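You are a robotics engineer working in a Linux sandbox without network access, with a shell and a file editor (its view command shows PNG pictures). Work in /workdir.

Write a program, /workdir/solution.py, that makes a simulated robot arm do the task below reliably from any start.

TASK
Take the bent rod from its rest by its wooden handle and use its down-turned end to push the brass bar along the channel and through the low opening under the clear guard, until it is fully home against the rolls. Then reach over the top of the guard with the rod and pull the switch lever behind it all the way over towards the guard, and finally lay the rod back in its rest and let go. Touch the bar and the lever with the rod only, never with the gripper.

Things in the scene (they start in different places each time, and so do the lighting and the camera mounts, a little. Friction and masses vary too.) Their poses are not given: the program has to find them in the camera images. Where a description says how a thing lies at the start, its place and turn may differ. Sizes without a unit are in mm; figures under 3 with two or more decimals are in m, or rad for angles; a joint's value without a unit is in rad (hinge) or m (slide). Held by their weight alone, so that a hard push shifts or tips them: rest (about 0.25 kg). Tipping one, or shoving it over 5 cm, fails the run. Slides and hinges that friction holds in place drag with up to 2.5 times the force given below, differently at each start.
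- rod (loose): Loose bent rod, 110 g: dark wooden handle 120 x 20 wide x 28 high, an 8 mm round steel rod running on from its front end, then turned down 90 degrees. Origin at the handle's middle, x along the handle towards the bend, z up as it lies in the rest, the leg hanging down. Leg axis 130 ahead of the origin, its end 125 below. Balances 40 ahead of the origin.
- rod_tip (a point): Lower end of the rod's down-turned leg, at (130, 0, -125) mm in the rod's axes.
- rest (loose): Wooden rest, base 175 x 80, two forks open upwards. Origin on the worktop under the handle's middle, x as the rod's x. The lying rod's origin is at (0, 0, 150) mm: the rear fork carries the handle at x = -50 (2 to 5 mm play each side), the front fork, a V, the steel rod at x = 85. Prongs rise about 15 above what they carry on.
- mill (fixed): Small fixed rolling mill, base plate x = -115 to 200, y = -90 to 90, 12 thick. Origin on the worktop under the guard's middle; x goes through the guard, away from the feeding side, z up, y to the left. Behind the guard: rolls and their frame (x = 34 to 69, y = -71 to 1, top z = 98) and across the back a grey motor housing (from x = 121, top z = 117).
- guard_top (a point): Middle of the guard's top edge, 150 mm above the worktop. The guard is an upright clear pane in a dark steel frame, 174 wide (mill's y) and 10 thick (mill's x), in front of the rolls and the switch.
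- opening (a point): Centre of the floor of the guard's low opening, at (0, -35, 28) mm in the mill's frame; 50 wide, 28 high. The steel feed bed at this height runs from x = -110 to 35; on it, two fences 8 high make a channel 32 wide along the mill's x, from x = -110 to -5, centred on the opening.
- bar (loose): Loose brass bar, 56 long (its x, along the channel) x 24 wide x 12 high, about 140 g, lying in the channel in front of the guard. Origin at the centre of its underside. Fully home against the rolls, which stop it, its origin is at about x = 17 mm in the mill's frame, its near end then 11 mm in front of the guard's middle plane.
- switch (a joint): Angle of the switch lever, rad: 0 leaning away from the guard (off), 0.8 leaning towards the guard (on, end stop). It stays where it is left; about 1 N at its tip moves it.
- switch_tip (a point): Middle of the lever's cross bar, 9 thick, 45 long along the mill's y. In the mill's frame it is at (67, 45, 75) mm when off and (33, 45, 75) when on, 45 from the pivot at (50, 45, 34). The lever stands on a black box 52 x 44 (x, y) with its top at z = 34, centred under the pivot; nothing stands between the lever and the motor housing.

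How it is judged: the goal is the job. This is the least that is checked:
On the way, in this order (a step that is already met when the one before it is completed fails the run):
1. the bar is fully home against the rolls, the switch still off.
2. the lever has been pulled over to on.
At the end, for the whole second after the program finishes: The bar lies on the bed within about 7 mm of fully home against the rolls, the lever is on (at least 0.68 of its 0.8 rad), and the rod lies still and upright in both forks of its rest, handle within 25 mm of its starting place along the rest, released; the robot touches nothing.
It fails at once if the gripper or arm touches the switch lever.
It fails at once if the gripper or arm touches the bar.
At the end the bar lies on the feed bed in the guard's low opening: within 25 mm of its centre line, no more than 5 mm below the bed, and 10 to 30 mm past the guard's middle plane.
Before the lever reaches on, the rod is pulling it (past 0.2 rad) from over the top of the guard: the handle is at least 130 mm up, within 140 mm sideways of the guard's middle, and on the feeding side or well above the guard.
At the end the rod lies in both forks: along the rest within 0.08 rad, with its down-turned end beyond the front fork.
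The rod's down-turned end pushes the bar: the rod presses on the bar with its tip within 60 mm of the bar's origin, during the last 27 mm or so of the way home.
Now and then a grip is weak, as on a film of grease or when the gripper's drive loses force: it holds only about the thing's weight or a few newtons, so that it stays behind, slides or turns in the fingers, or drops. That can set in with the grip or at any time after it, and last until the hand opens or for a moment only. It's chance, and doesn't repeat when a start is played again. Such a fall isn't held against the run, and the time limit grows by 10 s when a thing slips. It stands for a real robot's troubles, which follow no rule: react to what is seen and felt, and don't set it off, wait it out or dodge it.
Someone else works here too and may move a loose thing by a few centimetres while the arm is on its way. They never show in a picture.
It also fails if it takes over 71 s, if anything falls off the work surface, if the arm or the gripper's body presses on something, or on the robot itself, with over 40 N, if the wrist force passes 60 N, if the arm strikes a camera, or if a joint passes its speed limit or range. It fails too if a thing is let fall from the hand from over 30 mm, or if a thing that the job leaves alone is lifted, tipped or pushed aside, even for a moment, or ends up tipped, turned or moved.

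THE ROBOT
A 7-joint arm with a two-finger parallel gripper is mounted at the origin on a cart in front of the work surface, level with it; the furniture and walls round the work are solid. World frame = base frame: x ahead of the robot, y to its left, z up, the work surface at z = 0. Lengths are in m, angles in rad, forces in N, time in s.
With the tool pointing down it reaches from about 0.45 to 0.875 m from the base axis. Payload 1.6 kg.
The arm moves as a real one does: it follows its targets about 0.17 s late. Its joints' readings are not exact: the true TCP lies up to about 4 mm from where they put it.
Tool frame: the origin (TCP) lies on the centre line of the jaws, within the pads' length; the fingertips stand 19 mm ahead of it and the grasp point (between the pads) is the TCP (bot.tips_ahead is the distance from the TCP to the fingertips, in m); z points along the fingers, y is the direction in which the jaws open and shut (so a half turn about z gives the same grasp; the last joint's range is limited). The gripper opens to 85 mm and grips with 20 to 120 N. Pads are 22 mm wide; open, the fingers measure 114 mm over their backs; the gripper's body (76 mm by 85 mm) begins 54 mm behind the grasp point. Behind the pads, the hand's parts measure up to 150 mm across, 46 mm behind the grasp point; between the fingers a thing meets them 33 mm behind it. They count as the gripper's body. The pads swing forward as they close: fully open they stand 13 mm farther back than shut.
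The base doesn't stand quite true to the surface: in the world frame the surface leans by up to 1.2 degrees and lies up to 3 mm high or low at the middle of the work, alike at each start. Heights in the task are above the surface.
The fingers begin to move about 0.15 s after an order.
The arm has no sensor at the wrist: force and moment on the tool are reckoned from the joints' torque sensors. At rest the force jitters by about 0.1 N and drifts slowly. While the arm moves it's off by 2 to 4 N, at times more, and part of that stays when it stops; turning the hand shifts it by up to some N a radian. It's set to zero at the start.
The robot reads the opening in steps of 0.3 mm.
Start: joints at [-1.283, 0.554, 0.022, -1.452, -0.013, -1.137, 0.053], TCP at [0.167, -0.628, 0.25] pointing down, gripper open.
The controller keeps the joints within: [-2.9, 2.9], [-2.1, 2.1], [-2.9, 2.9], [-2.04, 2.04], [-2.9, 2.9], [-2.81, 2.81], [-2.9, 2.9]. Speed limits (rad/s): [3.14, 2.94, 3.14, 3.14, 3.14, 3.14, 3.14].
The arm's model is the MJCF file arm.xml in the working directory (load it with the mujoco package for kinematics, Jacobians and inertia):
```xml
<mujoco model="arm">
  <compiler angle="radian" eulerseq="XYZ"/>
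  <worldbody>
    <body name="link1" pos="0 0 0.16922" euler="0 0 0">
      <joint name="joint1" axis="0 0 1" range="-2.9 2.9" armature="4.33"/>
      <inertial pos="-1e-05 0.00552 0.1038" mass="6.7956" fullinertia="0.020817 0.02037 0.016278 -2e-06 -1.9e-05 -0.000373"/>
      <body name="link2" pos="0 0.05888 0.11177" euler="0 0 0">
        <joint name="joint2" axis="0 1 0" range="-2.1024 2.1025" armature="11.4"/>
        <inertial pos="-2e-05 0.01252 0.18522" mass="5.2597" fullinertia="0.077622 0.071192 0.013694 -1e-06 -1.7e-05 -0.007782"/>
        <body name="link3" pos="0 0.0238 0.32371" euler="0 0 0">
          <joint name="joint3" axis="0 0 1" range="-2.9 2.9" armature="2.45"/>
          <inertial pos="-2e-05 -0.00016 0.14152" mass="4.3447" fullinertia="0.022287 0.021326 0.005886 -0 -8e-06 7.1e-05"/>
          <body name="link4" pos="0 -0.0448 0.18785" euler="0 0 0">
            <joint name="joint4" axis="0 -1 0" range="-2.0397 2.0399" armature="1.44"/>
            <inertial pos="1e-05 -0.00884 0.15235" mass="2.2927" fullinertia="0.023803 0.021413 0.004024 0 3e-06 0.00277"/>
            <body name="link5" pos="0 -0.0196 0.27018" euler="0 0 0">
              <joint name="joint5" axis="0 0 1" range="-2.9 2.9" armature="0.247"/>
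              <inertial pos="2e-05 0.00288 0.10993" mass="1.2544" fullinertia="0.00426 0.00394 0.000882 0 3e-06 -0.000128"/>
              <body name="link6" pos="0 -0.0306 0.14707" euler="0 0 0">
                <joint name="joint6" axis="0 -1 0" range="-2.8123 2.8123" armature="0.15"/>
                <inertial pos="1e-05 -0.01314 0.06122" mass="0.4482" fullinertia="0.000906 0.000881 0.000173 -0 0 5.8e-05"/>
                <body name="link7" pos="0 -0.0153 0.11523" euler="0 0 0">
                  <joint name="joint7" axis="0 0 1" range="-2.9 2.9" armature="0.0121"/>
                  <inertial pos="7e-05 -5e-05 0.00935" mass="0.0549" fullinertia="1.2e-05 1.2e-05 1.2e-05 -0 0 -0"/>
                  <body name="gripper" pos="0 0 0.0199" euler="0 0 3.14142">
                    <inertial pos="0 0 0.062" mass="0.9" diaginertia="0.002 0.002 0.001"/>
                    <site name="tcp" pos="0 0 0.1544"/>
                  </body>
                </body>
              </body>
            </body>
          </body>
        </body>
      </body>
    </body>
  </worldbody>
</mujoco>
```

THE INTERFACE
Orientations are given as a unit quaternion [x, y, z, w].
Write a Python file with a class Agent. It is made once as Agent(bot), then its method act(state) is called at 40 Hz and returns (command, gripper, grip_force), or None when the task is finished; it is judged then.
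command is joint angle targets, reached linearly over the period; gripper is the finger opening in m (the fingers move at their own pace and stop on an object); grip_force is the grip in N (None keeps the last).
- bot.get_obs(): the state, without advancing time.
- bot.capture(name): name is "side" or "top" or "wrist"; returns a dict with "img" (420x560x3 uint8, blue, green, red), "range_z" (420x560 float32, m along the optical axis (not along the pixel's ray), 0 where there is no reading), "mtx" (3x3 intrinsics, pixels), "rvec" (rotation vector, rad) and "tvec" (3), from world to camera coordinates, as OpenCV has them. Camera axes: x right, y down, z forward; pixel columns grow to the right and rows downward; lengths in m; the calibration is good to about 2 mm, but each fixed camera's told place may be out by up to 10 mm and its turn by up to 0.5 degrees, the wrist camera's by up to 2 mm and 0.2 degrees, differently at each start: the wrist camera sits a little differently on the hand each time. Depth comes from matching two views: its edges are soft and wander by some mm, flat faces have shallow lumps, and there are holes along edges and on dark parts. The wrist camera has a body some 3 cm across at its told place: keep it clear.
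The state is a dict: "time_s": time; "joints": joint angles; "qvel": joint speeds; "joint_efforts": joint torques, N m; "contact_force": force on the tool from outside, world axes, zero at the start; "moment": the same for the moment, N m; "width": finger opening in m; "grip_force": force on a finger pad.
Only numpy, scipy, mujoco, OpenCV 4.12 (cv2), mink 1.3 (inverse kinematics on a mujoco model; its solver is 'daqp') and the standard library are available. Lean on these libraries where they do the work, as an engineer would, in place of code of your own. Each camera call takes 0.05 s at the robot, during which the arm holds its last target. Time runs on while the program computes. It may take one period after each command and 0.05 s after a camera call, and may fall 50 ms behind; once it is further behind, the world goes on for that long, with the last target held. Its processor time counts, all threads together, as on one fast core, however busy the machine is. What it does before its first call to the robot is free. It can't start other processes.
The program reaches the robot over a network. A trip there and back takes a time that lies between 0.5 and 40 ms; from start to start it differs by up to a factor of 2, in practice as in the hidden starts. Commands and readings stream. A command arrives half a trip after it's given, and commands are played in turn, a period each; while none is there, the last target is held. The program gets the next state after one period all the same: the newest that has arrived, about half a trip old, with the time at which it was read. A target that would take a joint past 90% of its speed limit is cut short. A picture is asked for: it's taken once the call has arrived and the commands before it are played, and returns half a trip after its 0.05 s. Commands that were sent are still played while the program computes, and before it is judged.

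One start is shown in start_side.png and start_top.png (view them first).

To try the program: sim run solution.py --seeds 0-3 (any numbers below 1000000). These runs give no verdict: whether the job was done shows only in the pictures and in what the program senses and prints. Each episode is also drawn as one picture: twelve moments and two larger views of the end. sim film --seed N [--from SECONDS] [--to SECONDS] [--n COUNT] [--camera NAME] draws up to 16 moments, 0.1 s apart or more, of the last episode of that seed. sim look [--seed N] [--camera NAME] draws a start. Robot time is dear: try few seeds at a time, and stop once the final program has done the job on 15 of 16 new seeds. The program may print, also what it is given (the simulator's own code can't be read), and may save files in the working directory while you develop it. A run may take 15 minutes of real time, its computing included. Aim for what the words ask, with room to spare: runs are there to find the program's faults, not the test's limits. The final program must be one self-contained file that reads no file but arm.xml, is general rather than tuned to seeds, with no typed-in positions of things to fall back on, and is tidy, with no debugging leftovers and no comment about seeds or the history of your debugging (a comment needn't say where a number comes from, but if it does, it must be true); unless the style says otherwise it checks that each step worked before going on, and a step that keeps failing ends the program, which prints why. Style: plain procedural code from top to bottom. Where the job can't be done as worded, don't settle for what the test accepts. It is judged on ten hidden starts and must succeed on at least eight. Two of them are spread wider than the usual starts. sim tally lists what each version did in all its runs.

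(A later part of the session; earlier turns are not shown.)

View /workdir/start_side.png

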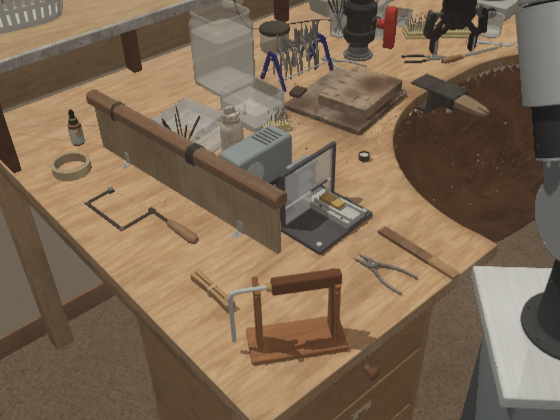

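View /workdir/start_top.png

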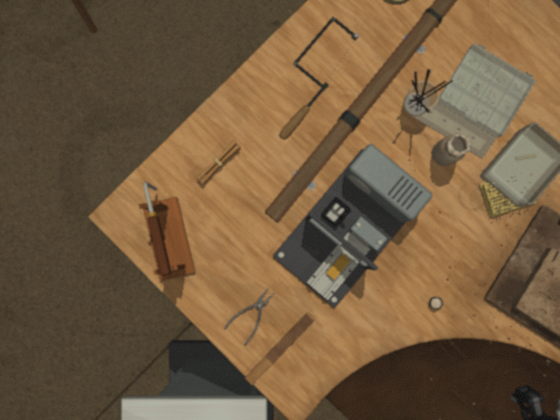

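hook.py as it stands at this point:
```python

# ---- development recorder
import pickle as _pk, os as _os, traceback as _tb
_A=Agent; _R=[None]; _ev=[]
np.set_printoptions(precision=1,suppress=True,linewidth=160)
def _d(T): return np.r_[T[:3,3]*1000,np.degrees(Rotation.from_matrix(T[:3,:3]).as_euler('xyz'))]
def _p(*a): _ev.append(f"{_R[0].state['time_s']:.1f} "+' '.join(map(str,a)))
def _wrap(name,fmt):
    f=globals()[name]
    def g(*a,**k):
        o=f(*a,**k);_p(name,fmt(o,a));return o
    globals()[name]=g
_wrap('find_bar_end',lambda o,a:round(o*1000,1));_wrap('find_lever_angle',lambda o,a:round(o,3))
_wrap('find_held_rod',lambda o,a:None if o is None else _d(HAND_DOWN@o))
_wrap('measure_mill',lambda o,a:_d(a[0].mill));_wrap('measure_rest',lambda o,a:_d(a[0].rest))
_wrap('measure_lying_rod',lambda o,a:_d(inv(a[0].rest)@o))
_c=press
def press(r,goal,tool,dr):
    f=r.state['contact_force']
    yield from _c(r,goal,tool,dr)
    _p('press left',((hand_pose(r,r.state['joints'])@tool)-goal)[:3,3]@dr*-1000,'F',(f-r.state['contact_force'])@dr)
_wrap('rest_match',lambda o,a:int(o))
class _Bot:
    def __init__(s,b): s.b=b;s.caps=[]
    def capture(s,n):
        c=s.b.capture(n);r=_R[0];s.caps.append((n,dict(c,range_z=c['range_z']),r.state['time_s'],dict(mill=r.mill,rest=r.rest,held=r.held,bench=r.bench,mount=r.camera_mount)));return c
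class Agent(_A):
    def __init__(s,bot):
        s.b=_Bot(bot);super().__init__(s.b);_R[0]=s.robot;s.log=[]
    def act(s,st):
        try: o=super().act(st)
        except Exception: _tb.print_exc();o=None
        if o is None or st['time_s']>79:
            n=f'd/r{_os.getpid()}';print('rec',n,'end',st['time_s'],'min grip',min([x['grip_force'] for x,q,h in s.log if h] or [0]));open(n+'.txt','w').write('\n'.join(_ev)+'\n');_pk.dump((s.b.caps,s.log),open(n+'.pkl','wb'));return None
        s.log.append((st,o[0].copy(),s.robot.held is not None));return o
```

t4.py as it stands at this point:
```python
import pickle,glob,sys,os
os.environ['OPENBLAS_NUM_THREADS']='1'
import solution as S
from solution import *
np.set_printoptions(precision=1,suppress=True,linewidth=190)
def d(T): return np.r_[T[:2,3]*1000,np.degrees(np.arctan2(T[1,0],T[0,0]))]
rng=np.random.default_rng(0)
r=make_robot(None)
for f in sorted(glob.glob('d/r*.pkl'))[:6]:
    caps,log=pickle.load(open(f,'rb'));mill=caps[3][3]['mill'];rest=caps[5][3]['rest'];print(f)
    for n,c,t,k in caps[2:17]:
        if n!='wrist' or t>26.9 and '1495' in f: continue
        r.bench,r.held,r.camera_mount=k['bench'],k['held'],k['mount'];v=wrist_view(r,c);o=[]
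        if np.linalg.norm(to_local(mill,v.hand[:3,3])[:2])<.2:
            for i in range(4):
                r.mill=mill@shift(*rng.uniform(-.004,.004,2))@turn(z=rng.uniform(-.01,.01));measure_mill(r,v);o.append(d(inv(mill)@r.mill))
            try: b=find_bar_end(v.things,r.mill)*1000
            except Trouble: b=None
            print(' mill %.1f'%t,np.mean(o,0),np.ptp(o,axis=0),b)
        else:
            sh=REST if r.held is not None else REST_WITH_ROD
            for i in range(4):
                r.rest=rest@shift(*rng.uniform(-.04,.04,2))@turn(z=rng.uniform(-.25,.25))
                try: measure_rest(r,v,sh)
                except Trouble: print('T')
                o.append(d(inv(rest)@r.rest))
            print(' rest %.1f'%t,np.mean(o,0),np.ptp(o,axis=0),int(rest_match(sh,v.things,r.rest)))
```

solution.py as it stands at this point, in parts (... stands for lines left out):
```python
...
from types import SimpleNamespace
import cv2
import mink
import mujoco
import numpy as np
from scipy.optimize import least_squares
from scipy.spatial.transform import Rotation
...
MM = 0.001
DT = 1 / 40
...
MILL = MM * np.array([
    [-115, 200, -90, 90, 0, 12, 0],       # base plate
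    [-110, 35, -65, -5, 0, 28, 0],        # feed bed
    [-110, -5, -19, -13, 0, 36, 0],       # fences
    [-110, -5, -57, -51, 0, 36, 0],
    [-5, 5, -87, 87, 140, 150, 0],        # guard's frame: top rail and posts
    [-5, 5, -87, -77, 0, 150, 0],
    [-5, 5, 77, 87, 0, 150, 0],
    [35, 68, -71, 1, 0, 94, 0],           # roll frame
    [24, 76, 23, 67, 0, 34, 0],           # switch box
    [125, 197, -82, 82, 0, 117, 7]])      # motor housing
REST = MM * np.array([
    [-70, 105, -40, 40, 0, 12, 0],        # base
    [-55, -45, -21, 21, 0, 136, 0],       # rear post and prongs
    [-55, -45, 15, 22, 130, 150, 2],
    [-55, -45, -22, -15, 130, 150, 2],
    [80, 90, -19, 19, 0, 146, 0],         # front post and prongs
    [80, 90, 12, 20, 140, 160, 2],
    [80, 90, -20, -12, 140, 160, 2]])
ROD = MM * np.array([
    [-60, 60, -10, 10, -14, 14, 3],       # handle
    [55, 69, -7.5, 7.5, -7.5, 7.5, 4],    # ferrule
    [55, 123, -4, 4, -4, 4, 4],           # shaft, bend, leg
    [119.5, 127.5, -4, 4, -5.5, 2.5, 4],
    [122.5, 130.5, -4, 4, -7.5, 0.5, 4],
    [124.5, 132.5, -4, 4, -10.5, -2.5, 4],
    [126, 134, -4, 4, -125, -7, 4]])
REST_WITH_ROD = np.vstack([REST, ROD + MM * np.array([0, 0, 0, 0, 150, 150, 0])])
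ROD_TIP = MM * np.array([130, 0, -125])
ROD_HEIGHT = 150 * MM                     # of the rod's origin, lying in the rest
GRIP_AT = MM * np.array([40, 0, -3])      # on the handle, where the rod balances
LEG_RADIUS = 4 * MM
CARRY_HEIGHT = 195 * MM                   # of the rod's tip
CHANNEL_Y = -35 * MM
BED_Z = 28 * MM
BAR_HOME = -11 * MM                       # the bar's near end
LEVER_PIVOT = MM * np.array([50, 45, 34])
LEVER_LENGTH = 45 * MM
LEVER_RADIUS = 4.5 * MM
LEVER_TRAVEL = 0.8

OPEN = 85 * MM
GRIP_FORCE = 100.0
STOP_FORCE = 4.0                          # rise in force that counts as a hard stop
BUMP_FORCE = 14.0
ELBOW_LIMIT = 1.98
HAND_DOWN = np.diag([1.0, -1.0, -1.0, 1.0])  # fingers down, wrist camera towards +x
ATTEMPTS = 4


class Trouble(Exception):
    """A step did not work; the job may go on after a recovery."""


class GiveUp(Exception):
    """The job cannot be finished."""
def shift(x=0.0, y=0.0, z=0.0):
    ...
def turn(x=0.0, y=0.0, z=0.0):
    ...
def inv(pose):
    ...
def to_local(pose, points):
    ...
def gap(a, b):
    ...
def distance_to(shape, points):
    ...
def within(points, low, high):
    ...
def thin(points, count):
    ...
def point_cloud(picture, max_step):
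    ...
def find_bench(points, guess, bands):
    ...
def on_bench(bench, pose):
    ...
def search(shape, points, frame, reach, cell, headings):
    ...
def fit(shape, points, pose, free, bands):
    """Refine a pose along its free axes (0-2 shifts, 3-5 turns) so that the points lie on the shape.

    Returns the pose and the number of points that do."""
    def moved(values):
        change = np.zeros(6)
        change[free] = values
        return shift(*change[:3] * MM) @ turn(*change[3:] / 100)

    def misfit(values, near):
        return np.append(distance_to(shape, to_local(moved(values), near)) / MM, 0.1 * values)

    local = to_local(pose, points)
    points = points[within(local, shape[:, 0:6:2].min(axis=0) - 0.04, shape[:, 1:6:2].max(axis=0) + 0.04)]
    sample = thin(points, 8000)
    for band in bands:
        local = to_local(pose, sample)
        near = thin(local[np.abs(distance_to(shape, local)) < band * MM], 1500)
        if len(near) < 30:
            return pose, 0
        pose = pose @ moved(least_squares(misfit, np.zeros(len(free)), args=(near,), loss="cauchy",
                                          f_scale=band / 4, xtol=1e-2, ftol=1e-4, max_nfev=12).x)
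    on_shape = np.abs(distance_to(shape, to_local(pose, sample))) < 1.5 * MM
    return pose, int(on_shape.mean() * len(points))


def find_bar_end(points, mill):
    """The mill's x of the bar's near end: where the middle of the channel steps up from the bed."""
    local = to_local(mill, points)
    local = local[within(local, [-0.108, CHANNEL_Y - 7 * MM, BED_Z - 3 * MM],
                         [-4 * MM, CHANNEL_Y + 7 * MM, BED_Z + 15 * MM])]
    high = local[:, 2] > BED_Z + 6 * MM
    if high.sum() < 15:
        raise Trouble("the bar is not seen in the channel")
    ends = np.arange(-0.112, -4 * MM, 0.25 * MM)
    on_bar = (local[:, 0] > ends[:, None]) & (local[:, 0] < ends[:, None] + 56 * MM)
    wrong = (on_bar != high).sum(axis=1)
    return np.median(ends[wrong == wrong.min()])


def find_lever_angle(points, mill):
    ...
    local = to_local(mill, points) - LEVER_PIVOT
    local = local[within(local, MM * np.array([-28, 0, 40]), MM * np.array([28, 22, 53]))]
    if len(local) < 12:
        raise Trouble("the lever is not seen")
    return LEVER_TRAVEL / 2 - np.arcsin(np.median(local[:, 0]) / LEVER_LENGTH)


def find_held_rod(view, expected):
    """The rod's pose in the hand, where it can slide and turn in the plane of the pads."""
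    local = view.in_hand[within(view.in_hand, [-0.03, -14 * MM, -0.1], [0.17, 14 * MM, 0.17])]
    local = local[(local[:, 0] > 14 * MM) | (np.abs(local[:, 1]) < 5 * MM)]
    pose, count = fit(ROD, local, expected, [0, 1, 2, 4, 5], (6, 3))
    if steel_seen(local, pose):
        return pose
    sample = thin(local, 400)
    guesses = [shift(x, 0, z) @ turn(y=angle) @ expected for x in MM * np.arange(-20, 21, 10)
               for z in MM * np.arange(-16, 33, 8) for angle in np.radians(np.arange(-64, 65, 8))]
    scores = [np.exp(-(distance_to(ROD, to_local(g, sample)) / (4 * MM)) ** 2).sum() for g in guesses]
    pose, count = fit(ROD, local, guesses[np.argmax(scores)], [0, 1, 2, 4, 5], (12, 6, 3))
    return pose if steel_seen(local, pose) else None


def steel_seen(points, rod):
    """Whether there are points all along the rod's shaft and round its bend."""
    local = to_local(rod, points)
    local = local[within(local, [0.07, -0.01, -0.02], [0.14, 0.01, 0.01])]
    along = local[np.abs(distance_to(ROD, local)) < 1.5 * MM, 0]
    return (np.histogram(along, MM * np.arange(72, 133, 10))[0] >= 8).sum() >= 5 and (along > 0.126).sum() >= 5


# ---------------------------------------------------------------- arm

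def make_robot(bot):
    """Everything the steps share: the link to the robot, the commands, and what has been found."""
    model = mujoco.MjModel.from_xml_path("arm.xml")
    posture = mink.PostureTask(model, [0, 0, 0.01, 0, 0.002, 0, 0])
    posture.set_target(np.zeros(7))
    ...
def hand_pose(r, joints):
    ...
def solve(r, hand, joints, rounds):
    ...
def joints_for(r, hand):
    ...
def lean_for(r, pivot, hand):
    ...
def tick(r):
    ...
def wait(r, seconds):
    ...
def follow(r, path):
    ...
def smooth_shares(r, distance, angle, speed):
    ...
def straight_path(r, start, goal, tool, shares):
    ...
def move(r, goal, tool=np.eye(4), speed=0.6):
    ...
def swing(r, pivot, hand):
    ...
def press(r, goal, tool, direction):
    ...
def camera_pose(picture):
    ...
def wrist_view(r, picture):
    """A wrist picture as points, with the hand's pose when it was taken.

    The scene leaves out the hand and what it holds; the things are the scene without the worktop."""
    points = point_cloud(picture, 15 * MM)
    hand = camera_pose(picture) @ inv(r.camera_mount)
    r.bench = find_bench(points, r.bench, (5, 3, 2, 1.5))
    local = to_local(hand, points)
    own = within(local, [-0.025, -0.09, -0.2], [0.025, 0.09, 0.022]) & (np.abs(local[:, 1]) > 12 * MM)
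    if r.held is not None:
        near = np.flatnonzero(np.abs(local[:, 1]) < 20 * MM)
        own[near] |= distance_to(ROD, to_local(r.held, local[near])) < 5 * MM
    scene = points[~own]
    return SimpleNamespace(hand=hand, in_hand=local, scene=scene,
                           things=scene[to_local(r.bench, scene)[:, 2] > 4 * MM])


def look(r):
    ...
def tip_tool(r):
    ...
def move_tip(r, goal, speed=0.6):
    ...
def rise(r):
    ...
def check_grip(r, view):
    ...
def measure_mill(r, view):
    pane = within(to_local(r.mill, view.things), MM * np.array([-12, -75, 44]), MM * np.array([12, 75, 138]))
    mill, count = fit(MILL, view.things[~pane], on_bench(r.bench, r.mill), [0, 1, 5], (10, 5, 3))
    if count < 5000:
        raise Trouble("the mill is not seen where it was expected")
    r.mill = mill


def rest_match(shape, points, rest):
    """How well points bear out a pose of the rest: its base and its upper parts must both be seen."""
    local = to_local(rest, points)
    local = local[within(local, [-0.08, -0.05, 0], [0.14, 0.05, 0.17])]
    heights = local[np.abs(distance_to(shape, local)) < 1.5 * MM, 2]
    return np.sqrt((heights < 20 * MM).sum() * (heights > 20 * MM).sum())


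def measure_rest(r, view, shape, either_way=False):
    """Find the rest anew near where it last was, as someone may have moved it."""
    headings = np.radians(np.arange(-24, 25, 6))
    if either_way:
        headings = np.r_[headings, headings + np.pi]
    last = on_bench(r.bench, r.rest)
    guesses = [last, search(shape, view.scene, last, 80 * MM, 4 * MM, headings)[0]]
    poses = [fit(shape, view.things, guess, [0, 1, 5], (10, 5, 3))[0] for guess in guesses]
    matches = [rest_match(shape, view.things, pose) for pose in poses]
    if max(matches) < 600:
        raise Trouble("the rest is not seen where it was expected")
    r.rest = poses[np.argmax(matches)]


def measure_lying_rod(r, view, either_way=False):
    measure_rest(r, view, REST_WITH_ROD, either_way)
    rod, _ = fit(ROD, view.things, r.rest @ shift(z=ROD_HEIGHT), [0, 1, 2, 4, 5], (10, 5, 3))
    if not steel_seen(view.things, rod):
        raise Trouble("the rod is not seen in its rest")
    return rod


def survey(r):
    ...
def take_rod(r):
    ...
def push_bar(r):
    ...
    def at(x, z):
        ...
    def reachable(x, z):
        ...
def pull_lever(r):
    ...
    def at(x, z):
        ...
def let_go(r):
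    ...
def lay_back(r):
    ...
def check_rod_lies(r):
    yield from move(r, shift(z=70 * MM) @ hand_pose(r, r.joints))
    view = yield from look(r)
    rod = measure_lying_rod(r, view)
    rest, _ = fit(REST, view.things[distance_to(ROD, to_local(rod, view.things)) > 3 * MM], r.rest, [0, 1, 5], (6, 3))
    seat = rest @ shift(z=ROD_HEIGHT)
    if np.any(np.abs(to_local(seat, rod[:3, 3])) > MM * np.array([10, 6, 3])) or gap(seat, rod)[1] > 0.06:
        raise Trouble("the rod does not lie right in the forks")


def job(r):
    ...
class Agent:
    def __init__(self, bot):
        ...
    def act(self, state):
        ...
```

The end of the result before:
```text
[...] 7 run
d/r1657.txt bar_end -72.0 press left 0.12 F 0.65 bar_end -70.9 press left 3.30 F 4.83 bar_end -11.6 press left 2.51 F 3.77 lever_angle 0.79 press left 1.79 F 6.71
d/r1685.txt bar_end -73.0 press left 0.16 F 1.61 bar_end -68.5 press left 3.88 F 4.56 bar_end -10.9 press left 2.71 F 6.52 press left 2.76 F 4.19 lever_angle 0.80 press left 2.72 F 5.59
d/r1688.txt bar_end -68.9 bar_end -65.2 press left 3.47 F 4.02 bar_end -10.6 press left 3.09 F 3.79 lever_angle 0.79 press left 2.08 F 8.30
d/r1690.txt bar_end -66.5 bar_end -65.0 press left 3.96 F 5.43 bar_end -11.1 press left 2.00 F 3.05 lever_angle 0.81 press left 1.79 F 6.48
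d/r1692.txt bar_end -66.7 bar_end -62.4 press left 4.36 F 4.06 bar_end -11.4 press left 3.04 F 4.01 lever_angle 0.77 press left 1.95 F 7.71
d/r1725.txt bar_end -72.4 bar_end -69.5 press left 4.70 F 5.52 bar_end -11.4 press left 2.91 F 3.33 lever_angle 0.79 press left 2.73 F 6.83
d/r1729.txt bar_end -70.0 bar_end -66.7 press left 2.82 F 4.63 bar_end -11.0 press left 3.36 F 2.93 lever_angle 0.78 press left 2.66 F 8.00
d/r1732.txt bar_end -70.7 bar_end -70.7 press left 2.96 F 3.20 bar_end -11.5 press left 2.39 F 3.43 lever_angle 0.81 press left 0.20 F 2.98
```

```bash
cd /workdir; grep -v rest_match d/r1657.txt | head -30; grep -v rest_match d/r1685.txt; python - <<'E'
import pickle,numpy as np,cv2
o=[]
for f,ts in (('r1657',(6,14)),('r1685',(6,30))):
    caps,log=pickle.load(open(f'd/{f}.pkl','rb'))
    p=None
    for s,q,h in log:
        v=(round(s['width']*1000,1),round(s['grip_force']/3)*3)
        if h and v!=p: print(f,round(s['time_s'],2),v,round(s['grip_force'],1))
        p=v
    for n,c,t,k in caps:
        if ts[0]<t<ts[1] and k['held'] is not None:
            im=c['img'].copy();cv2.putText(im,f'{f} {t:.1f}',(5,20),0,.7,(0,255,0),2);o.append(im)
o=o[:12]+[o[0]*0]*(12-len(o))
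cv2.imwrite('m.png',np.vstack([np.hstack(o[i:i+4]) for i in (0,4,8)]))
E
sim film --seed 5 --from 6.5 --to 14 --n 16
```

View /workdir/m.png

```text
1.7 measure_mill [ 515.7 -362.8   -0.8   -0.6    0.5  -44.4]
1.7 find_bar_end -72.0
3.1 measure_rest [481.8 -46.9   0.   -0.1   0.8 -10.4]
3.1 measure_lying_rod [  0.   -0.5 149.9  -0.    0.1   0.3]
4.2 measure_rest [482.  -46.6  -0.   -0.    0.8 -10.3]
4.2 measure_lying_rod [ -0.2  -0.  149.9   0.    0.1   0. ]
5.1 measure_rest [481.8 -46.4  -0.1  -0.    0.7 -10.4]
5.1 measure_lying_rod [ -0.2  -0.4 149.8  -0.   -0.    0.2]
6.8 find_held_rod None
8.7 press left 0.12750159956576668 F 0.6505460235433693
10.4 measure_rest [481.6 -46.8   0.1  -0.    0.7 -11. ]
10.4 measure_lying_rod [ -1.   -1.9 149.9   0.    0.1   0.7]
11.5 measure_rest [481.8 -47.6  -0.   -0.1   0.7 -10.6]
11.5 measure_lying_rod [ -1.8  -0.8 149.9   0.    0.1   0.4]
12.4 measure_rest [481.5 -47.6  -0.1  -0.    0.7 -10.6]
12.4 measure_lying_rod [ -1.5  -0.8 149.7  -0.   -0.1   0.5]
14.1 find_held_rod [-40.2  -2.    2.6  -0.   -0.    0.3]
16.6 find_held_rod [-40.1  -2.    2.6  -0.    0.    0.3]
17.6 find_held_rod [-40.2  -1.8   2.6  -0.    0.    0.2]
17.6 measure_mill [ 517.  -363.7   -0.7   -0.6    0.6  -44.8]
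17.6 find_bar_end -70.9
21.8 press left 3.304281435326076 F 4.833396279468038
22.4 find_held_rod [-40.1  -1.8   2.7  -0.    0.1   0.3]
22.4 measure_mill [ 517.5 -363.8   -0.6   -0.6    0.6  -45. ]
22.4 find_bar_end -11.6
24.9 find_held_rod [-40.1  -2.1   2.6   0.    0.    0.3]
24.9 measure_mill [ 516.  -361.4   -0.9   -0.6    0.5  -44.6]
29.2 press left 2.517649812047912 F 3.77347454716142
29.8 find_held_rod [-40.1  -1.9   2.6   0.    0.1   0.2]
29.8 find_lever_angle 0.794
1.7 measure_mill [ 498.1 -353.7   -1.    -0.6    0.7  -44.9]
1.7 find_bar_end -73.0
3.1 measure_rest [526.6 -21.7  -0.9  -0.    0.9  -8.8]
3.1 measure_lying_rod [ -0.2  -0.7 150.6   0.    0.    0.3]
4.2 measure_rest [526.5 -21.7  -0.7  -0.    0.9  -8.7]
4.2 measure_lying_rod [ -0.5  -0.2 150.6   0.    0.    0.1]
5.2 measure_rest [526.5 -21.6  -0.5  -0.    0.9  -8.7]
5.2 measure_lying_rod [ -0.3  -0.2 150.6   0.   -0.    0.1]
6.9 find_held_rod [-40.   -1.  -16.9  -0.    0.1   0.3]
8.6 press left 0.16726088670078754 F 1.6175294938874683
10.3 measure_rest [526.6 -21.5  -0.9  -0.    0.9  -8.9]
10.3 measure_lying_rod [ -0.1  -0.9 150.7   0.    0.1   0.5]
11.4 measure_rest [526.4 -21.4  -0.7  -0.    0.9  -8.8]
11.4 measure_lying_rod [  0.3  -0.4 150.6   0.    0.    0.2]
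12.3 measure_rest [526.7 -21.6  -0.5  -0.    0.9  -8.7]
12.3 measure_lying_rod [  0.1  -0.3 150.6   0.   -0.    0.1]
14.0 find_held_rod [-40.   -0.7   2.9  -0.    0.1   0. ]
16.4 find_held_rod [-40.1  -0.8   2.9   0.    0.1   0.1]
17.5 find_held_rod [-39.9  -1.1   3.    0.    0.1   0.3]
17.5 measure_mill [ 498.3 -355.2   -0.9   -0.8    0.6  -45. ]
17.5 find_bar_end -68.5
21.5 press left 3.8835901181802024 F 4.5677561181623005
22.1 find_held_rod [-40.1  -0.9   3.    0.    0.1   0.2]
22.1 measure_mill [ 498.3 -355.1   -0.6   -0.7    0.6  -45.2]
22.1 find_bar_end -10.9
24.6 find_held_rod [-42.2  -0.4  -7.    0.   -5.8  -0.3]
26.4 find_held_rod [-40.8  -1.5  -6.7  -0.   -5.2   0. ]
26.4 measure_rest [526.4 -21.8  -1.3  -0.1   0.8  -9. ]
27.4 find_held_rod [-40.5  -1.1  -3.4  -0.   -0.2   0.4]
27.4 measure_rest [525.9 -21.9  -1.2  -0.1   0.9  -9.3]
28.7 find_held_rod [-40.5  -1.   -3.4  -0.   -0.2   0.3]
28.7 measure_rest [526.6 -21.3  -0.7  -0.    0.9  -9.3]
30.5 press left 2.7134299470522167 F 6.5201394005161495
32.3 measure_rest [526.6 -21.4  -0.9  -0.    0.9  -9. ]
32.3 measure_lying_rod [ -0.2  -0.2 150.6  -0.    0.1   0.1]
33.3 measure_rest [526.5 -21.1  -0.7  -0.    0.9  -9. ]
33.3 measure_lying_rod [  0.   -0.1 150.6   0.    0.   -0. ]
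34.2 measure_rest [526.7 -21.3  -0.5  -0.    0.9  -8.9]
34.2 measure_lying_rod [ -0.    0.1 150.6  -0.   -0.   -0.2]
36.0 find_held_rod [-39.9  -0.8   2.9   0.    0.1   0.1]
38.1 find_held_rod [-40.   -0.9   2.9   0.    0.1   0.1]
38.1 measure_mill [ 497.7 -352.4   -1.2   -0.6    0.6  -44.9]
42.3 press left 2.76186184922183 F 4.196659403805122
42.8 find_held_rod [-39.9  -1.    2.9   0.    0.1   0.2]
42.8 find_lever_angle 0.804
44.8 find_held_rod [-39.9  -0.9   2.9   0.    0.1   0.1]
44.8 measure_rest [526.7 -21.4  -1.2  -0.    0.9  -8.8]
45.6 find_held_rod [-39.9  -1.2   2.8   0.    0.    0.3]
45.6 measure_rest [526.1 -21.1  -1.1  -0.    0.8  -8.9]
46.8 find_held_rod [-39.9  -0.9   2.8   0.    0.    0.1]
46.8 measure_rest [526.8 -21.7  -0.7  -0.    0.8  -9.1]
48.5 press left 2.729477574240909 F 5.597536337382321
49.9 measure_rest [526.5 -21.2  -0.7  -0.    0.9  -9.1]
49.9 measure_lying_rod [  0.5  -0.6 150.7   0.    0.    0.1]
r1657 6.16 (19.4, 54) 53.3
r1657 6.18 (19.7, 24) 22.8
r1657 6.21 (19.7, 12) 12.0
r1657 6.23 (20.0, 9) 9.3
r1657 6.41 (20.0, 6) 7.1
r1657 6.58 (19.7, 6) 6.0
r1657 6.63 (19.7, 9) 7.6
r1657 7.37 (19.7, 12) 10.9
r1657 7.44 (19.7, 9) 9.7
r1657 7.47 (20.0, 9) 8.7
r1657 14.55 (18.9, 99) 97.5
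r1657 14.9 (18.9, 96) 97.5
r1657 15.45 (18.9, 99) 97.5
r1657 15.62 (18.9, 96) 97.5
r1657 17.31 (18.9, 99) 97.5
r1657 21.19 (18.9, 96) 97.5
r1657 21.24 (18.9, 99) 97.5
r1685 6.16 (18.9, 99) 97.6
r1685 6.18 (18.9, 96) 97.2
r1685 6.23 (19.4, 54) 53.4
r1685 6.26 (19.7, 24) 22.8
r1685 6.28 (20.0, 9) 9.7
r1685 6.31 (20.0, 6) 5.3
r1685 6.33 (20.0, 3) 4.2
r1685 18.87 (18.9, 99) 97.5
r1685 18.99 (18.9, 96) 97.5
r1685 20.99 (18.9, 99) 97.5
r1685 23.1 (19.2, 72) 71.8
r1685 23.12 (19.7, 30) 30.1
r1685 23.15 (19.7, 15) 15.7
r1685 23.18 (19.7, 12) 12.0
r1685 23.2 (20.0, 12) 10.8
r1685 23.23 (20.0, 9) 10.3
r1685 23.27 (18.6, 84) 82.7
r1685 23.3 (18.6, 99) 98.2
r1685 40.03 (18.9, 99) 97.5
r1685 40.86 (18.9, 96) 97.5
r1685 40.96 (18.9, 99) 97.5
r1685 41.31 (18.9, 96) 97.5
r1685 41.36 (18.9, 99) 97.5
r1685 41.38 (18.9, 96) 97.5
r1685 41.41 (18.9, 99) 97.5
r1685 41.43 (18.9, 96) 97.5
r1685 41.58 (18.9, 99) 97.5
r1685 41.61 (18.9, 96) 97.5
r1685 41.78 (18.9, 99) 97.5
r1685 41.81 (18.9, 96) 97.5
r1685 41.96 (18.9, 99) 97.5
r1685 41.98 (18.9, 96) 97.5
r1685 42.41 (18.9, 99) 97.5
r1685 42.43 (18.9, 96) 97.5
r1685 42.48 (18.9, 99) 97.5
picture: /workdir/pics/part_1_5.png
```

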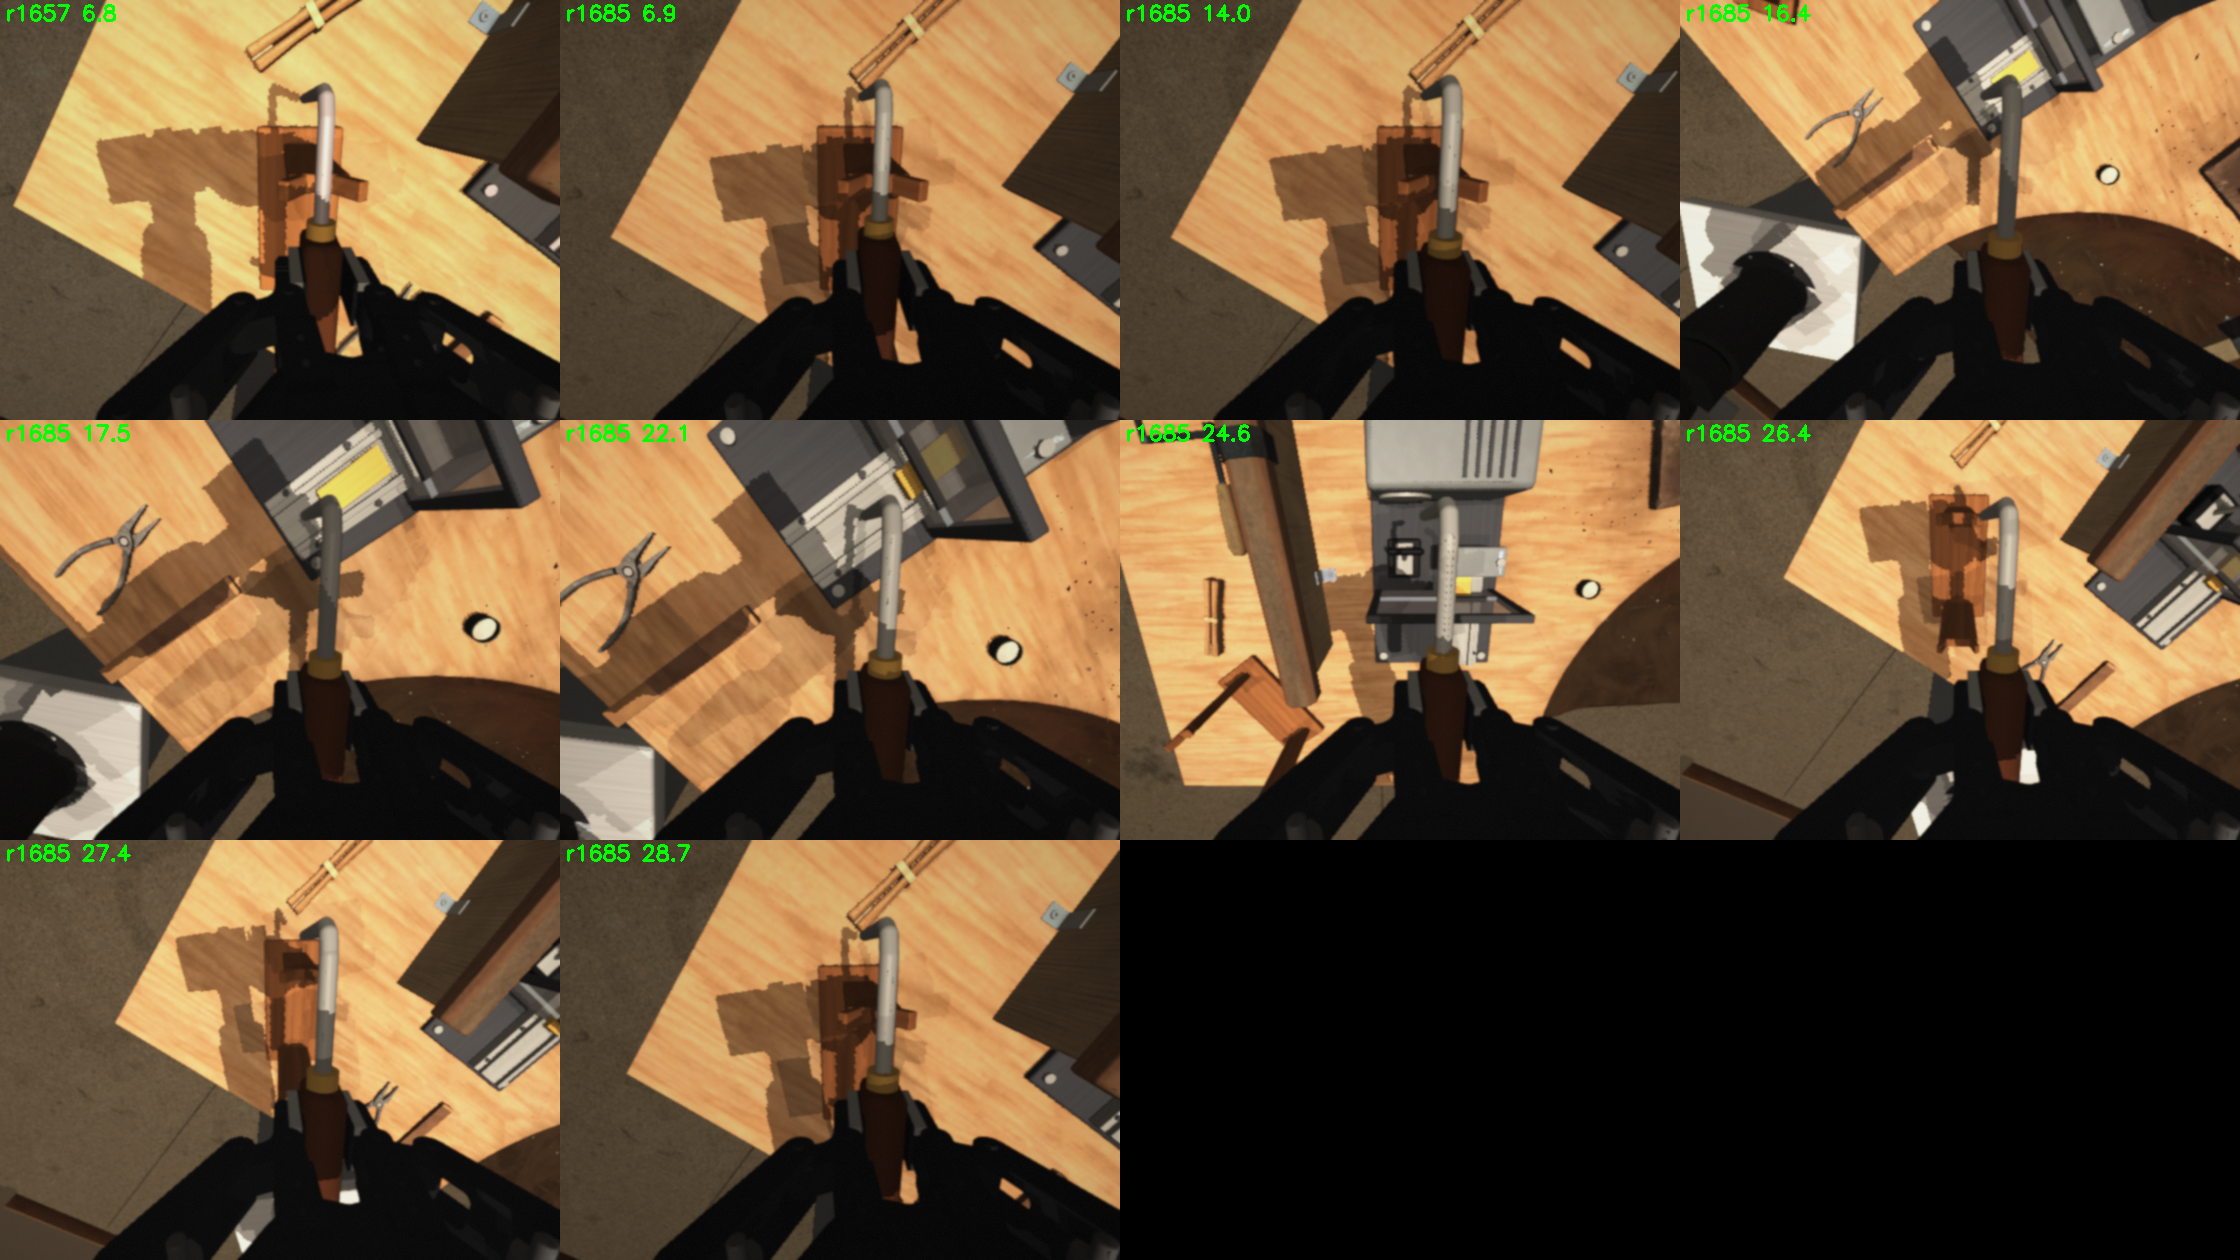

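```bash
cd /workdir; cat > ed.py <<'E'
s=open('solution.py').read()
def rep(a,b):
    global s
    assert s.count(a)>=1,a
    s=s.replace(a,b)
def cut(a,b,new):
    global s
    i=s.index(a);j=s.index(b,i);s=s[:i]+new+s[j:]
def save(): open('solution.py','w').write(s)
E
python - <<'E'
from ed import *
cut("def fit(","def find_bar_end",'''def on_surface(shape, pose, points, eye, band):
    """Which points lie within a band of a part of the shape's surface that faces the camera."""
    local = to_local(pose, points)
    towards = to_local(pose, eye) - local
    distance = distance_to(shape, local)
    nearer = distance_to(shape, local + MM * towards / np.linalg.norm(towards, axis=1, keepdims=True))
    return (np.abs(distance) < band * MM) & (nearer > distance)


def around(shape, pose, points, margin):
    low, high = shape[:, 0:6:2].min(axis=0), shape[:, 1:6:2].max(axis=0)
    return points[within(to_local(pose, points), low - margin, high + margin)]


def fit(shape, pose, points, eye, free, bands):
    """Refine a pose along its free axes (0-2 shifts, 3-5 turns) so that the points lie on the shape.

    Returns the pose and the points that do."""
    def moved(values):
        change = np.zeros(6)
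        change[free] = values
        return shift(*change[:3] * MM) @ turn(*change[3:] / 100)

    def misfit(values, near):
        return np.append(distance_to(shape, to_local(moved(values), near)) / MM, 0.1 * values)

    points = around(shape, pose, points, 25 * MM)
    sample = thin(points, 5000)
    for band in bands:
        near = thin(to_local(pose, sample[on_surface(shape, pose, sample, eye, band)]), 1200)
        if len(near) < 30:
            break
        pose = pose @ moved(least_squares(misfit, np.zeros(len(free)), args=(near,), loss="cauchy",
                                          f_scale=band / 4, xtol=1e-2, ftol=1e-4, max_nfev=12).x)
    return pose, to_local(pose, points[on_surface(shape, pose, points, eye, 1.5)])


''')
cut("def find_held_rod","# ---------------------------------------------------------------- arm",'''def steel_seen(on_rod):
    """Whether points found on the rod run all along its shaft and round its bend."""
    along = on_rod[on_rod[:, 2] > -20 * MM, 0]
    return (np.histogram(along, MM * np.arange(72, 133, 10))[0] >= 5).sum() >= 5 and (along > 0.124).sum() >= 4


def best_rod(guesses, points, eye, free):
    """The best supported of the fits that start from the most promising guesses, or None."""
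    sample = thin(points, 400)
    promise = [on_surface(ROD, guess, sample, eye, 4).sum() for guess in guesses]
    fits = [fit(ROD, guesses[i], points, eye, free, (10, 6, 3)) for i in np.argsort(promise)[-6:]]
    fits = [(pose, len(on_rod)) for pose, on_rod in fits if steel_seen(on_rod)]
    return max(fits, key=lambda found: found[1])[0] if fits else None


def find_held_rod(view, expected):
    """The rod's pose in the hand, where it can slide and turn in the plane of the pads, or None."""
    points, eye = to_local(view.hand, view.points), to_local(view.hand, view.eye)
    points = points[within(points, [-0.03, -14 * MM, -0.1], [0.19, 14 * MM, 0.17])]
    points = points[(points[:, 0] > 22 * MM) | ((np.abs(points[:, 1]) < 6 * MM) & (points[:, 2] > -0.03))]
    pose, on_rod = fit(ROD, expected, points, eye, ALL_BUT_ROLL, (6, 3))
    if steel_seen(on_rod) and gap(pose @ shift(*ROD_TIP), expected @ shift(*ROD_TIP))[0] < 3 * MM:
        return pose
    guesses = [shift(x, 0, z) @ turn(y=angle) @ expected for x in MM * np.arange(-20, 21, 10)
               for z in MM * np.arange(-15, 31, 5) for angle in np.radians(np.arange(-60, 61, 6))]
    return best_rod(guesses, points, eye, ALL_BUT_ROLL)


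''')
rep("ATTEMPTS = 4\n","ATTEMPTS = 4\nON_BENCH, ALL_BUT_ROLL = [0, 1, 5], [0, 1, 2, 4, 5]  # the axes a fit may change\n")
rep('''    hand = camera_pose(picture) @ inv(r.camera_mount)
''','''    camera = camera_pose(picture)
    hand = camera @ inv(r.camera_mount)
''')
rep("hand=hand, in_hand=local, scene","hand=hand, eye=camera[:3, 3], points=points, scene")
rep('''    mill, count = fit(MILL, view.things[~pane], on_bench(r.bench, r.mill), [0, 1, 5], (10, 5, 3))
    if count < 5000:''','''    mill, on_mill = fit(MILL, on_bench(r.bench, r.mill), view.things[~pane], view.eye, ON_BENCH, (10, 5, 3))
    if len(on_mill) < 5000:''')
cut("def rest_match","def measure_rest","")
cut("    poses = [fit(shape","    if max(matches)",'''    fits = [fit(shape, guess, view.things, view.eye, ON_BENCH, (10, 5, 3)) for guess in guesses]
    # The base and the upper parts must both be seen: either alone resembles other things.
    matches = [np.sqrt((on[:, 2] < 20 * MM).sum() * (on[:, 2] > 20 * MM).sum()) for _, on in fits]
''')
rep("r.rest = poses[np.argmax(matches)]","r.rest = fits[np.argmax(matches)][0]")
rep('''    rod, _ = fit(ROD, view.things, r.rest @ shift(z=ROD_HEIGHT), [0, 1, 2, 4, 5], (10, 5, 3))
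    if not steel_seen(view.things, rod):''','''    rod, on_rod = fit(ROD, r.rest @ shift(z=ROD_HEIGHT), view.things, view.eye, ALL_BUT_ROLL, (10, 5, 3))
    if not steel_seen(on_rod):''')
rep("    rest, _ = fit(REST, view.things[distance_to(ROD, to_local(rod, view.things)) > 3 * MM], r.rest, [0, 1, 5], (6, 3))","    rest, _ = fit(REST, r.rest, view.things, view.eye, ON_BENCH, (6, 3))")
save()
h=open('hook.py').read().replace("_wrap('rest_match',lambda o,a:int(o))\n","");open('hook.py','w').write(h)
E
sed -i 's/,int(rest_match(sh,v.things,r.rest))//; s#d/r\*.pkl#old/r*.pkl#' t4.py; OPENBLAS_NUM_THREADS=1 python t4.py | awk 'NR<16 || /149/ || NR>70'
cat > t5.py <<'E'
import pickle,glob,time
from solution import *
np.set_printoptions(precision=1,suppress=True,linewidth=190)
def d(T): return None if T is None else np.r_[T[:3,3]*1000,np.degrees(Rotation.from_matrix(T[:3,:3]).as_euler('xyz'))]
rng=np.random.default_rng(0);r=make_robot(None);G=inv(shift(*GRIP_AT)@HAND_DOWN)
for f in ('r1657','r1685'):
    caps,log=pickle.load(open(f'd/{f}.pkl','rb'))
    for n,c,t,k in caps:
        if k['held'] is None or (f=='r1657' and t>7): continue
        r.bench,r.held,r.camera_mount=k['bench'],k['held'],k['mount'];v=wrist_view(r,c);t0=time.time()
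        a=find_held_rod(v,G);o=[]
        for i in range(5):
            b=find_held_rod(v,shift(rng.uniform(-.012,.012),0,rng.uniform(-.02,.008))@turn(y=rng.uniform(-.6,.6))@a)
            o.append(-1 if b is None else gap(a@shift(*ROD_TIP),b@shift(*ROD_TIP))[0]*1000)
        print(f,round(t,1),d(HAND_DOWN@a),np.array(o),round((time.time()-t0)/6,2))
E
OPENBLAS_NUM_THREADS=1 python t5.py
```

```text
old/r1462.pkl
 mill 1.8 [0.1 0.6 0.1] [0.3 1.4 0.2] -69.74999999999997
 rest 3.2 [ 0.2 -0.7  0.1] [0.1 0.1 0.1]
 rest 4.3 [ 0.  -0.4  0.1] [0.1 0.3 0.2]
 rest 5.2 [-0.1 -0.1  0.1] [0.  0.3 0.1]
 rest 6.9 [ 0.1 -1.4  1.3] [0.  0.8 0.3]
 mill 9.4 [ 2.2 -3.  -0.8] [0.6 1.7 0.5] -69.24999999999996
 mill 10.4 [ 1.2 -2.   0.2] [1.7 0.9 1.4] -68.24999999999996
 mill 14.8 [ 2.3 -2.7 -0.8] [0.2 0.1 0.1] -11.499999999999913
 mill 17.4 [0.7 0.5 0. ] [0.4 2.7 0.9] None
 mill 22.4 [-0.1 -0.  -0.1] [0.1 0.2 0.1] None
 rest 24.5 [ 0.8  0.3 -0.8] [0.  2.1 0.3]
 rest 25.2 [ 0.4 -0.8  0.7] [0. 1. 1.]
 rest 26.3 [ 0.2 -1.4  0.8] [0.  0.6 0.3]
 rest 29.5 [ 0.1 -0.2  0.1] [0.1 0.4 0.2]
old/r1495.pkl
 mill 17.6 [-0.6  0.7 -0. ] [0.1 1.3 0.3] None
 mill 22.3 [-1.4 -0.6 -0. ] [0.1 1.6 0.3] None
 rest 24.3 [ 0.9 -0.3 -0.4] [0.1 0.8 0.4]
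 rest 25.0 [ 0.5 -1.3  0.8] [0.1 0.4 0.6]
 rest 26.1 [ 0.2 -1.9  1. ] [0.  0.6 0.4]
old/r1497.pkl
 mill 1.6 [ 0.  -0.5 -0.2] [0.1 1.2 0.2] -63.99999999999996
 rest 3.0 [ 0.  -0.5  0.4] [0.2 0.3 0.4]
 rest 4.1 [ 0.  -0.  -0.1] [0.1 0.4 0.3]
 rest 5.0 [-0.  -0.2  0.1] [0.1 0.2 0.1]
 rest 6.5 [ 0.3 -0.8  0.8] [0.2 2.6 1.6]
 mill 8.9 [ 2.5 -3.1 -0.8] [0.5 1.6 0.5] -61.49999999999996
 mill 9.9 [ 2.2 -1.5 -0.2] [1.3 0.9 1.1] -61.37499999999996
 mill 14.3 [ 2.8 -1.4 -0.8] [0.3 0.4 0.2] -11.249999999999913
 mill 16.8 [-0.6  0.5 -0.1] [0.5 2.3 0.6] None
 mill 21.7 [-1.1  0.8 -0. ] [0.1 0.7 0.2] None
 rest 23.7 [ 0.7 -0.9 -0. ] [0.  1.9 1. ]
 rest 24.4 [ 0.7 -0.9  0.8] [0.1 0.6 0.8]
 rest 25.5 [ 0.4 -1.3  0.5] [0.1 0.8 0.5]
 rest 28.7 [ 0.1 -0.3 -0.3] [0.  0.2 0.1]
r1657 6.8 [-41.5  -2.  -16.7   0.    0.2   0.4] [0.1 0.1 0.1 0.1 0.1] 0.5
r1685 6.9 [-40.   -0.8 -16.9  -0.    0.2   0.2] [0.  0.  0.2 0.  0.1] 0.63
r1685 14.0 [-40.   -0.4   2.9  -0.    0.1  -0.2] [0.  0.1 0.1 0.1 0.1] 0.44
r1685 16.4 [-40.   -0.4   3.   -0.    0.2  -0.1] [0.1 0.2 0.1 0.  0.1] 0.34
r1685 17.5 [-39.9  -0.8   3.    0.    0.2   0.1] [0.1 0.2 0.1 0.1 0.1] 0.31
r1685 22.1 [-40.   -0.4   3.   -0.    0.2  -0.1] [0.1 0.1 0.1 0.1 0.1] 0.32
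r1685 24.6 [-40.6  -0.4  -3.4   0.   -0.2  -0.1] [0.1 0.  0.1 0.1 0.1] 0.37
r1685 26.4 [-40.6  -1.7  -3.4  -0.   -0.2   0.7] [0.  0.1 0.1 0.  0. ] 0.37
r1685 27.4 [-40.5  -0.9  -3.3  -0.   -0.1   0.2] [0.  0.  0.  0.  0.1] 0.36
r1685 28.7 [-40.4  -1.2  -3.4  -0.   -0.2   0.4] [0. 0. 0. 0. 0.] 0.38
r1685 36.0 [-39.8  -0.3   2.9  -0.    0.1  -0.2] [0.  0.1 0.1 0.1 0. ] 0.36
r1685 38.1 [-39.9  -0.5   2.9  -0.    0.1  -0.1] [0.  0.  0.2 0.  0. ] 0.32
r1685 42.8 [-39.8  -0.8   2.8   0.    0.    0.1] [0.2 0.1 0.2 0.2 0.2] 0.32
r1685 44.8 [-39.8  -0.6   2.9   0.    0.1   0. ] [0.2 0.  0.2 0.  0. ] 0.34
r1685 45.6 [-39.9  -0.6   2.9  -0.    0.1  -0. ] [0.1 0.1 0.2 0.1 0.1] 0.31
r1685 46.8 [-39.8  -0.5   2.9  -0.    0.1  -0.1] [0.  0.  0.  0.  0.2] 0.31
```

```bash
cd /workdir; python - <<'E'
from ed import *
rep("        near = thin(to_local(pose, sample[on_surface(shape, pose, sample, eye, band)]), 1200)\n","        local = to_local(pose, sample)\n        near = thin(local[np.abs(distance_to(shape, local)) < band * MM], 1500)\n")
rep("sample = thin(points, 5000)","sample = thin(points, 8000)")
rep("points, eye, free, (10, 6, 3)) for i","points, eye, free, (6, 4, 3)) for i")
save()
E
OPENBLAS_NUM_THREADS=1 python t4.py | awk 'NR<16 || /149/ || NR>70' & OPENBLAS_NUM_THREADS=1 python t5.py > o5; wait; cat o5
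```

```text
old/r1462.pkl
 mill 1.8 [ 0.2  0.  -0.1] [0.1 0.7 0.3] -69.99999999999997
 rest 3.2 [ 0.1 -0.6  0.1] [0. 0. 0.]
 rest 4.3 [-0. -0.  0.] [0.1 0.1 0.1]
 rest 5.2 [-0.1  0.1 -0.1] [0.  0.1 0. ]
 rest 6.9 [-0.  -0.3  0.2] [0.  0.1 0. ]
 mill 9.4 [ 2.  -3.4 -0.7] [0.3 0.9 0.2] -68.74999999999996
 mill 10.4 [ 1.6 -2.4 -0.1] [0.3 0.3 0.2] -67.74999999999996
 mill 14.8 [ 2.1 -2.7 -0.7] [0.4 0.5 0.4] -11.499999999999913
 mill 17.4 [0.8 0.6 0.3] [0.3 1.4 0.3] None
 mill 22.4 [-0.1 -0.4 -0.1] [0.1 0.4 0.1] None
 rest 24.5 [ 0.8  0.2 -0.1] [0.  0.1 0.1]
 rest 25.2 [ 0.4 -0.   0.2] [0.  0.2 0.1]
 rest 26.3 [ 0.1 -0.   0. ] [0.  0.2 0.3]
 rest 29.5 [-0.   0.2 -0.1] [0.  0.2 0.1]
old/r1495.pkl
 mill 17.6 [-0.6  1.1  0. ] [0.3 0.7 0.3] None
 mill 22.3 [-1.4 -0.2 -0. ] [0.  0.7 0.1] None
 rest 24.3 [0.9 0.3 0.1] [0.  0.1 0.2]
 rest 25.0 [ 0.4 -0.2  0.1] [0. 0. 0.]
 rest 26.1 [ 0.2 -0.7  0.2] [0. 0. 0.]
old/r1497.pkl
 mill 1.6 [ 0.  -0.3 -0.3] [0.1 0.2 0.3] -63.87499999999996
 rest 3.0 [ 0.  -0.3  0. ] [0.3 0.4 0.2]
 rest 4.1 [0. 0. 0.] [0.  0.1 0. ]
 rest 5.0 [-0.   0.1 -0.1] [0.  0.2 0.1]
 rest 6.5 [ 0.2 -0.3  0.2] [0. 0. 0.]
 mill 8.9 [ 2.5 -2.4 -0.7] [0.3 0.3 0.1] -61.49999999999996
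 mill 9.9 [ 2.  -1.3 -0.1] [0.1 0.3 0.1] -60.74999999999996
 mill 14.3 [ 2.6 -1.5 -0.7] [0.3 0.1 0.2] -10.999999999999913
 mill 16.8 [-0.3  0.6  0.1] [0.3 0.5 0.2] None
 mill 21.7 [-1.1 -0.2 -0.1] [0.  0.5 0.1] None
 rest 23.7 [ 0.6  0.4 -0.2] [0. 0. 0.]
 rest 24.4 [0.7 0.4 0.1] [0. 0. 0.]
 rest 25.5 [ 0.2  0.  -0.3] [0. 0. 0.]
 rest 28.7 [ 0.1 -0.1 -0.4] [0.1 0.1 0.2]
r1657 6.8 [-41.4  -1.8 -16.7   0.    0.2   0.3] [0.  0.  0.1 0.1 0.1] 0.46
r1685 6.9 [-39.9  -1.5 -16.9   0.    0.1   0.5] [0.1 0.1 0.1 0.1 0. ] 0.36
r1685 14.0 [-40.   -0.3   2.9  -0.    0.1  -0.2] [0. 0. 0. 0. 0.] 0.47
r1685 16.4 [-40.1  -0.4   3.   -0.    0.1  -0.1] [0. 0. 0. 0. 0.] 0.49
r1685 17.5 [-39.9  -0.9   2.9   0.    0.1   0.1] [0.1 0.1 0.  0.  0.1] 0.59
r1685 22.1 [-40.   -0.8   3.    0.    0.1   0.1] [0.  0.  0.3 0.  0. ] 0.6
r1685 24.6 [-40.5  -0.4  -3.4   0.   -0.2  -0.1] [0.  0.1 0.  0.  0.1] 0.64
r1685 26.4 [-40.5  -1.8  -3.3  -0.   -0.2   0.8] [0.1 0.1 0.1 0.2 0.2] 0.68
r1685 27.4 [-40.4  -0.4  -3.3  -0.   -0.1   0. ] [0. 0. 0. 0. 0.] 0.67
r1685 28.7 [-40.4  -0.8  -3.4  -0.   -0.2   0.2] [0. 0. 0. 0. 0.] 0.67
r1685 36.0 [-39.8  -0.5   2.9  -0.    0.1  -0.1] [0. 0. 0. 0. 0.] 0.57
r1685 38.1 [-39.8  -0.3   2.9  -0.    0.1  -0.2] [0.1 0.1 0.1 0.1 0. ] 0.66
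r1685 42.8 [-39.8  -0.6   2.9  -0.    0.1  -0. ] [0. 0. 0. 0. 0.] 0.61
r1685 44.8 [-39.8  -0.4   2.9  -0.    0.1  -0.1] [0. 0. 0. 0. 0.] 0.62
r1685 45.6 [-39.8  -0.8   2.9   0.    0.1   0.1] [0.  0.1 0.  0.  0.2] 0.61
r1685 46.8 [-39.9  -0.4   2.9  -0.    0.1  -0.1] [0.  0.  0.2 0.  0. ] 0.6
```

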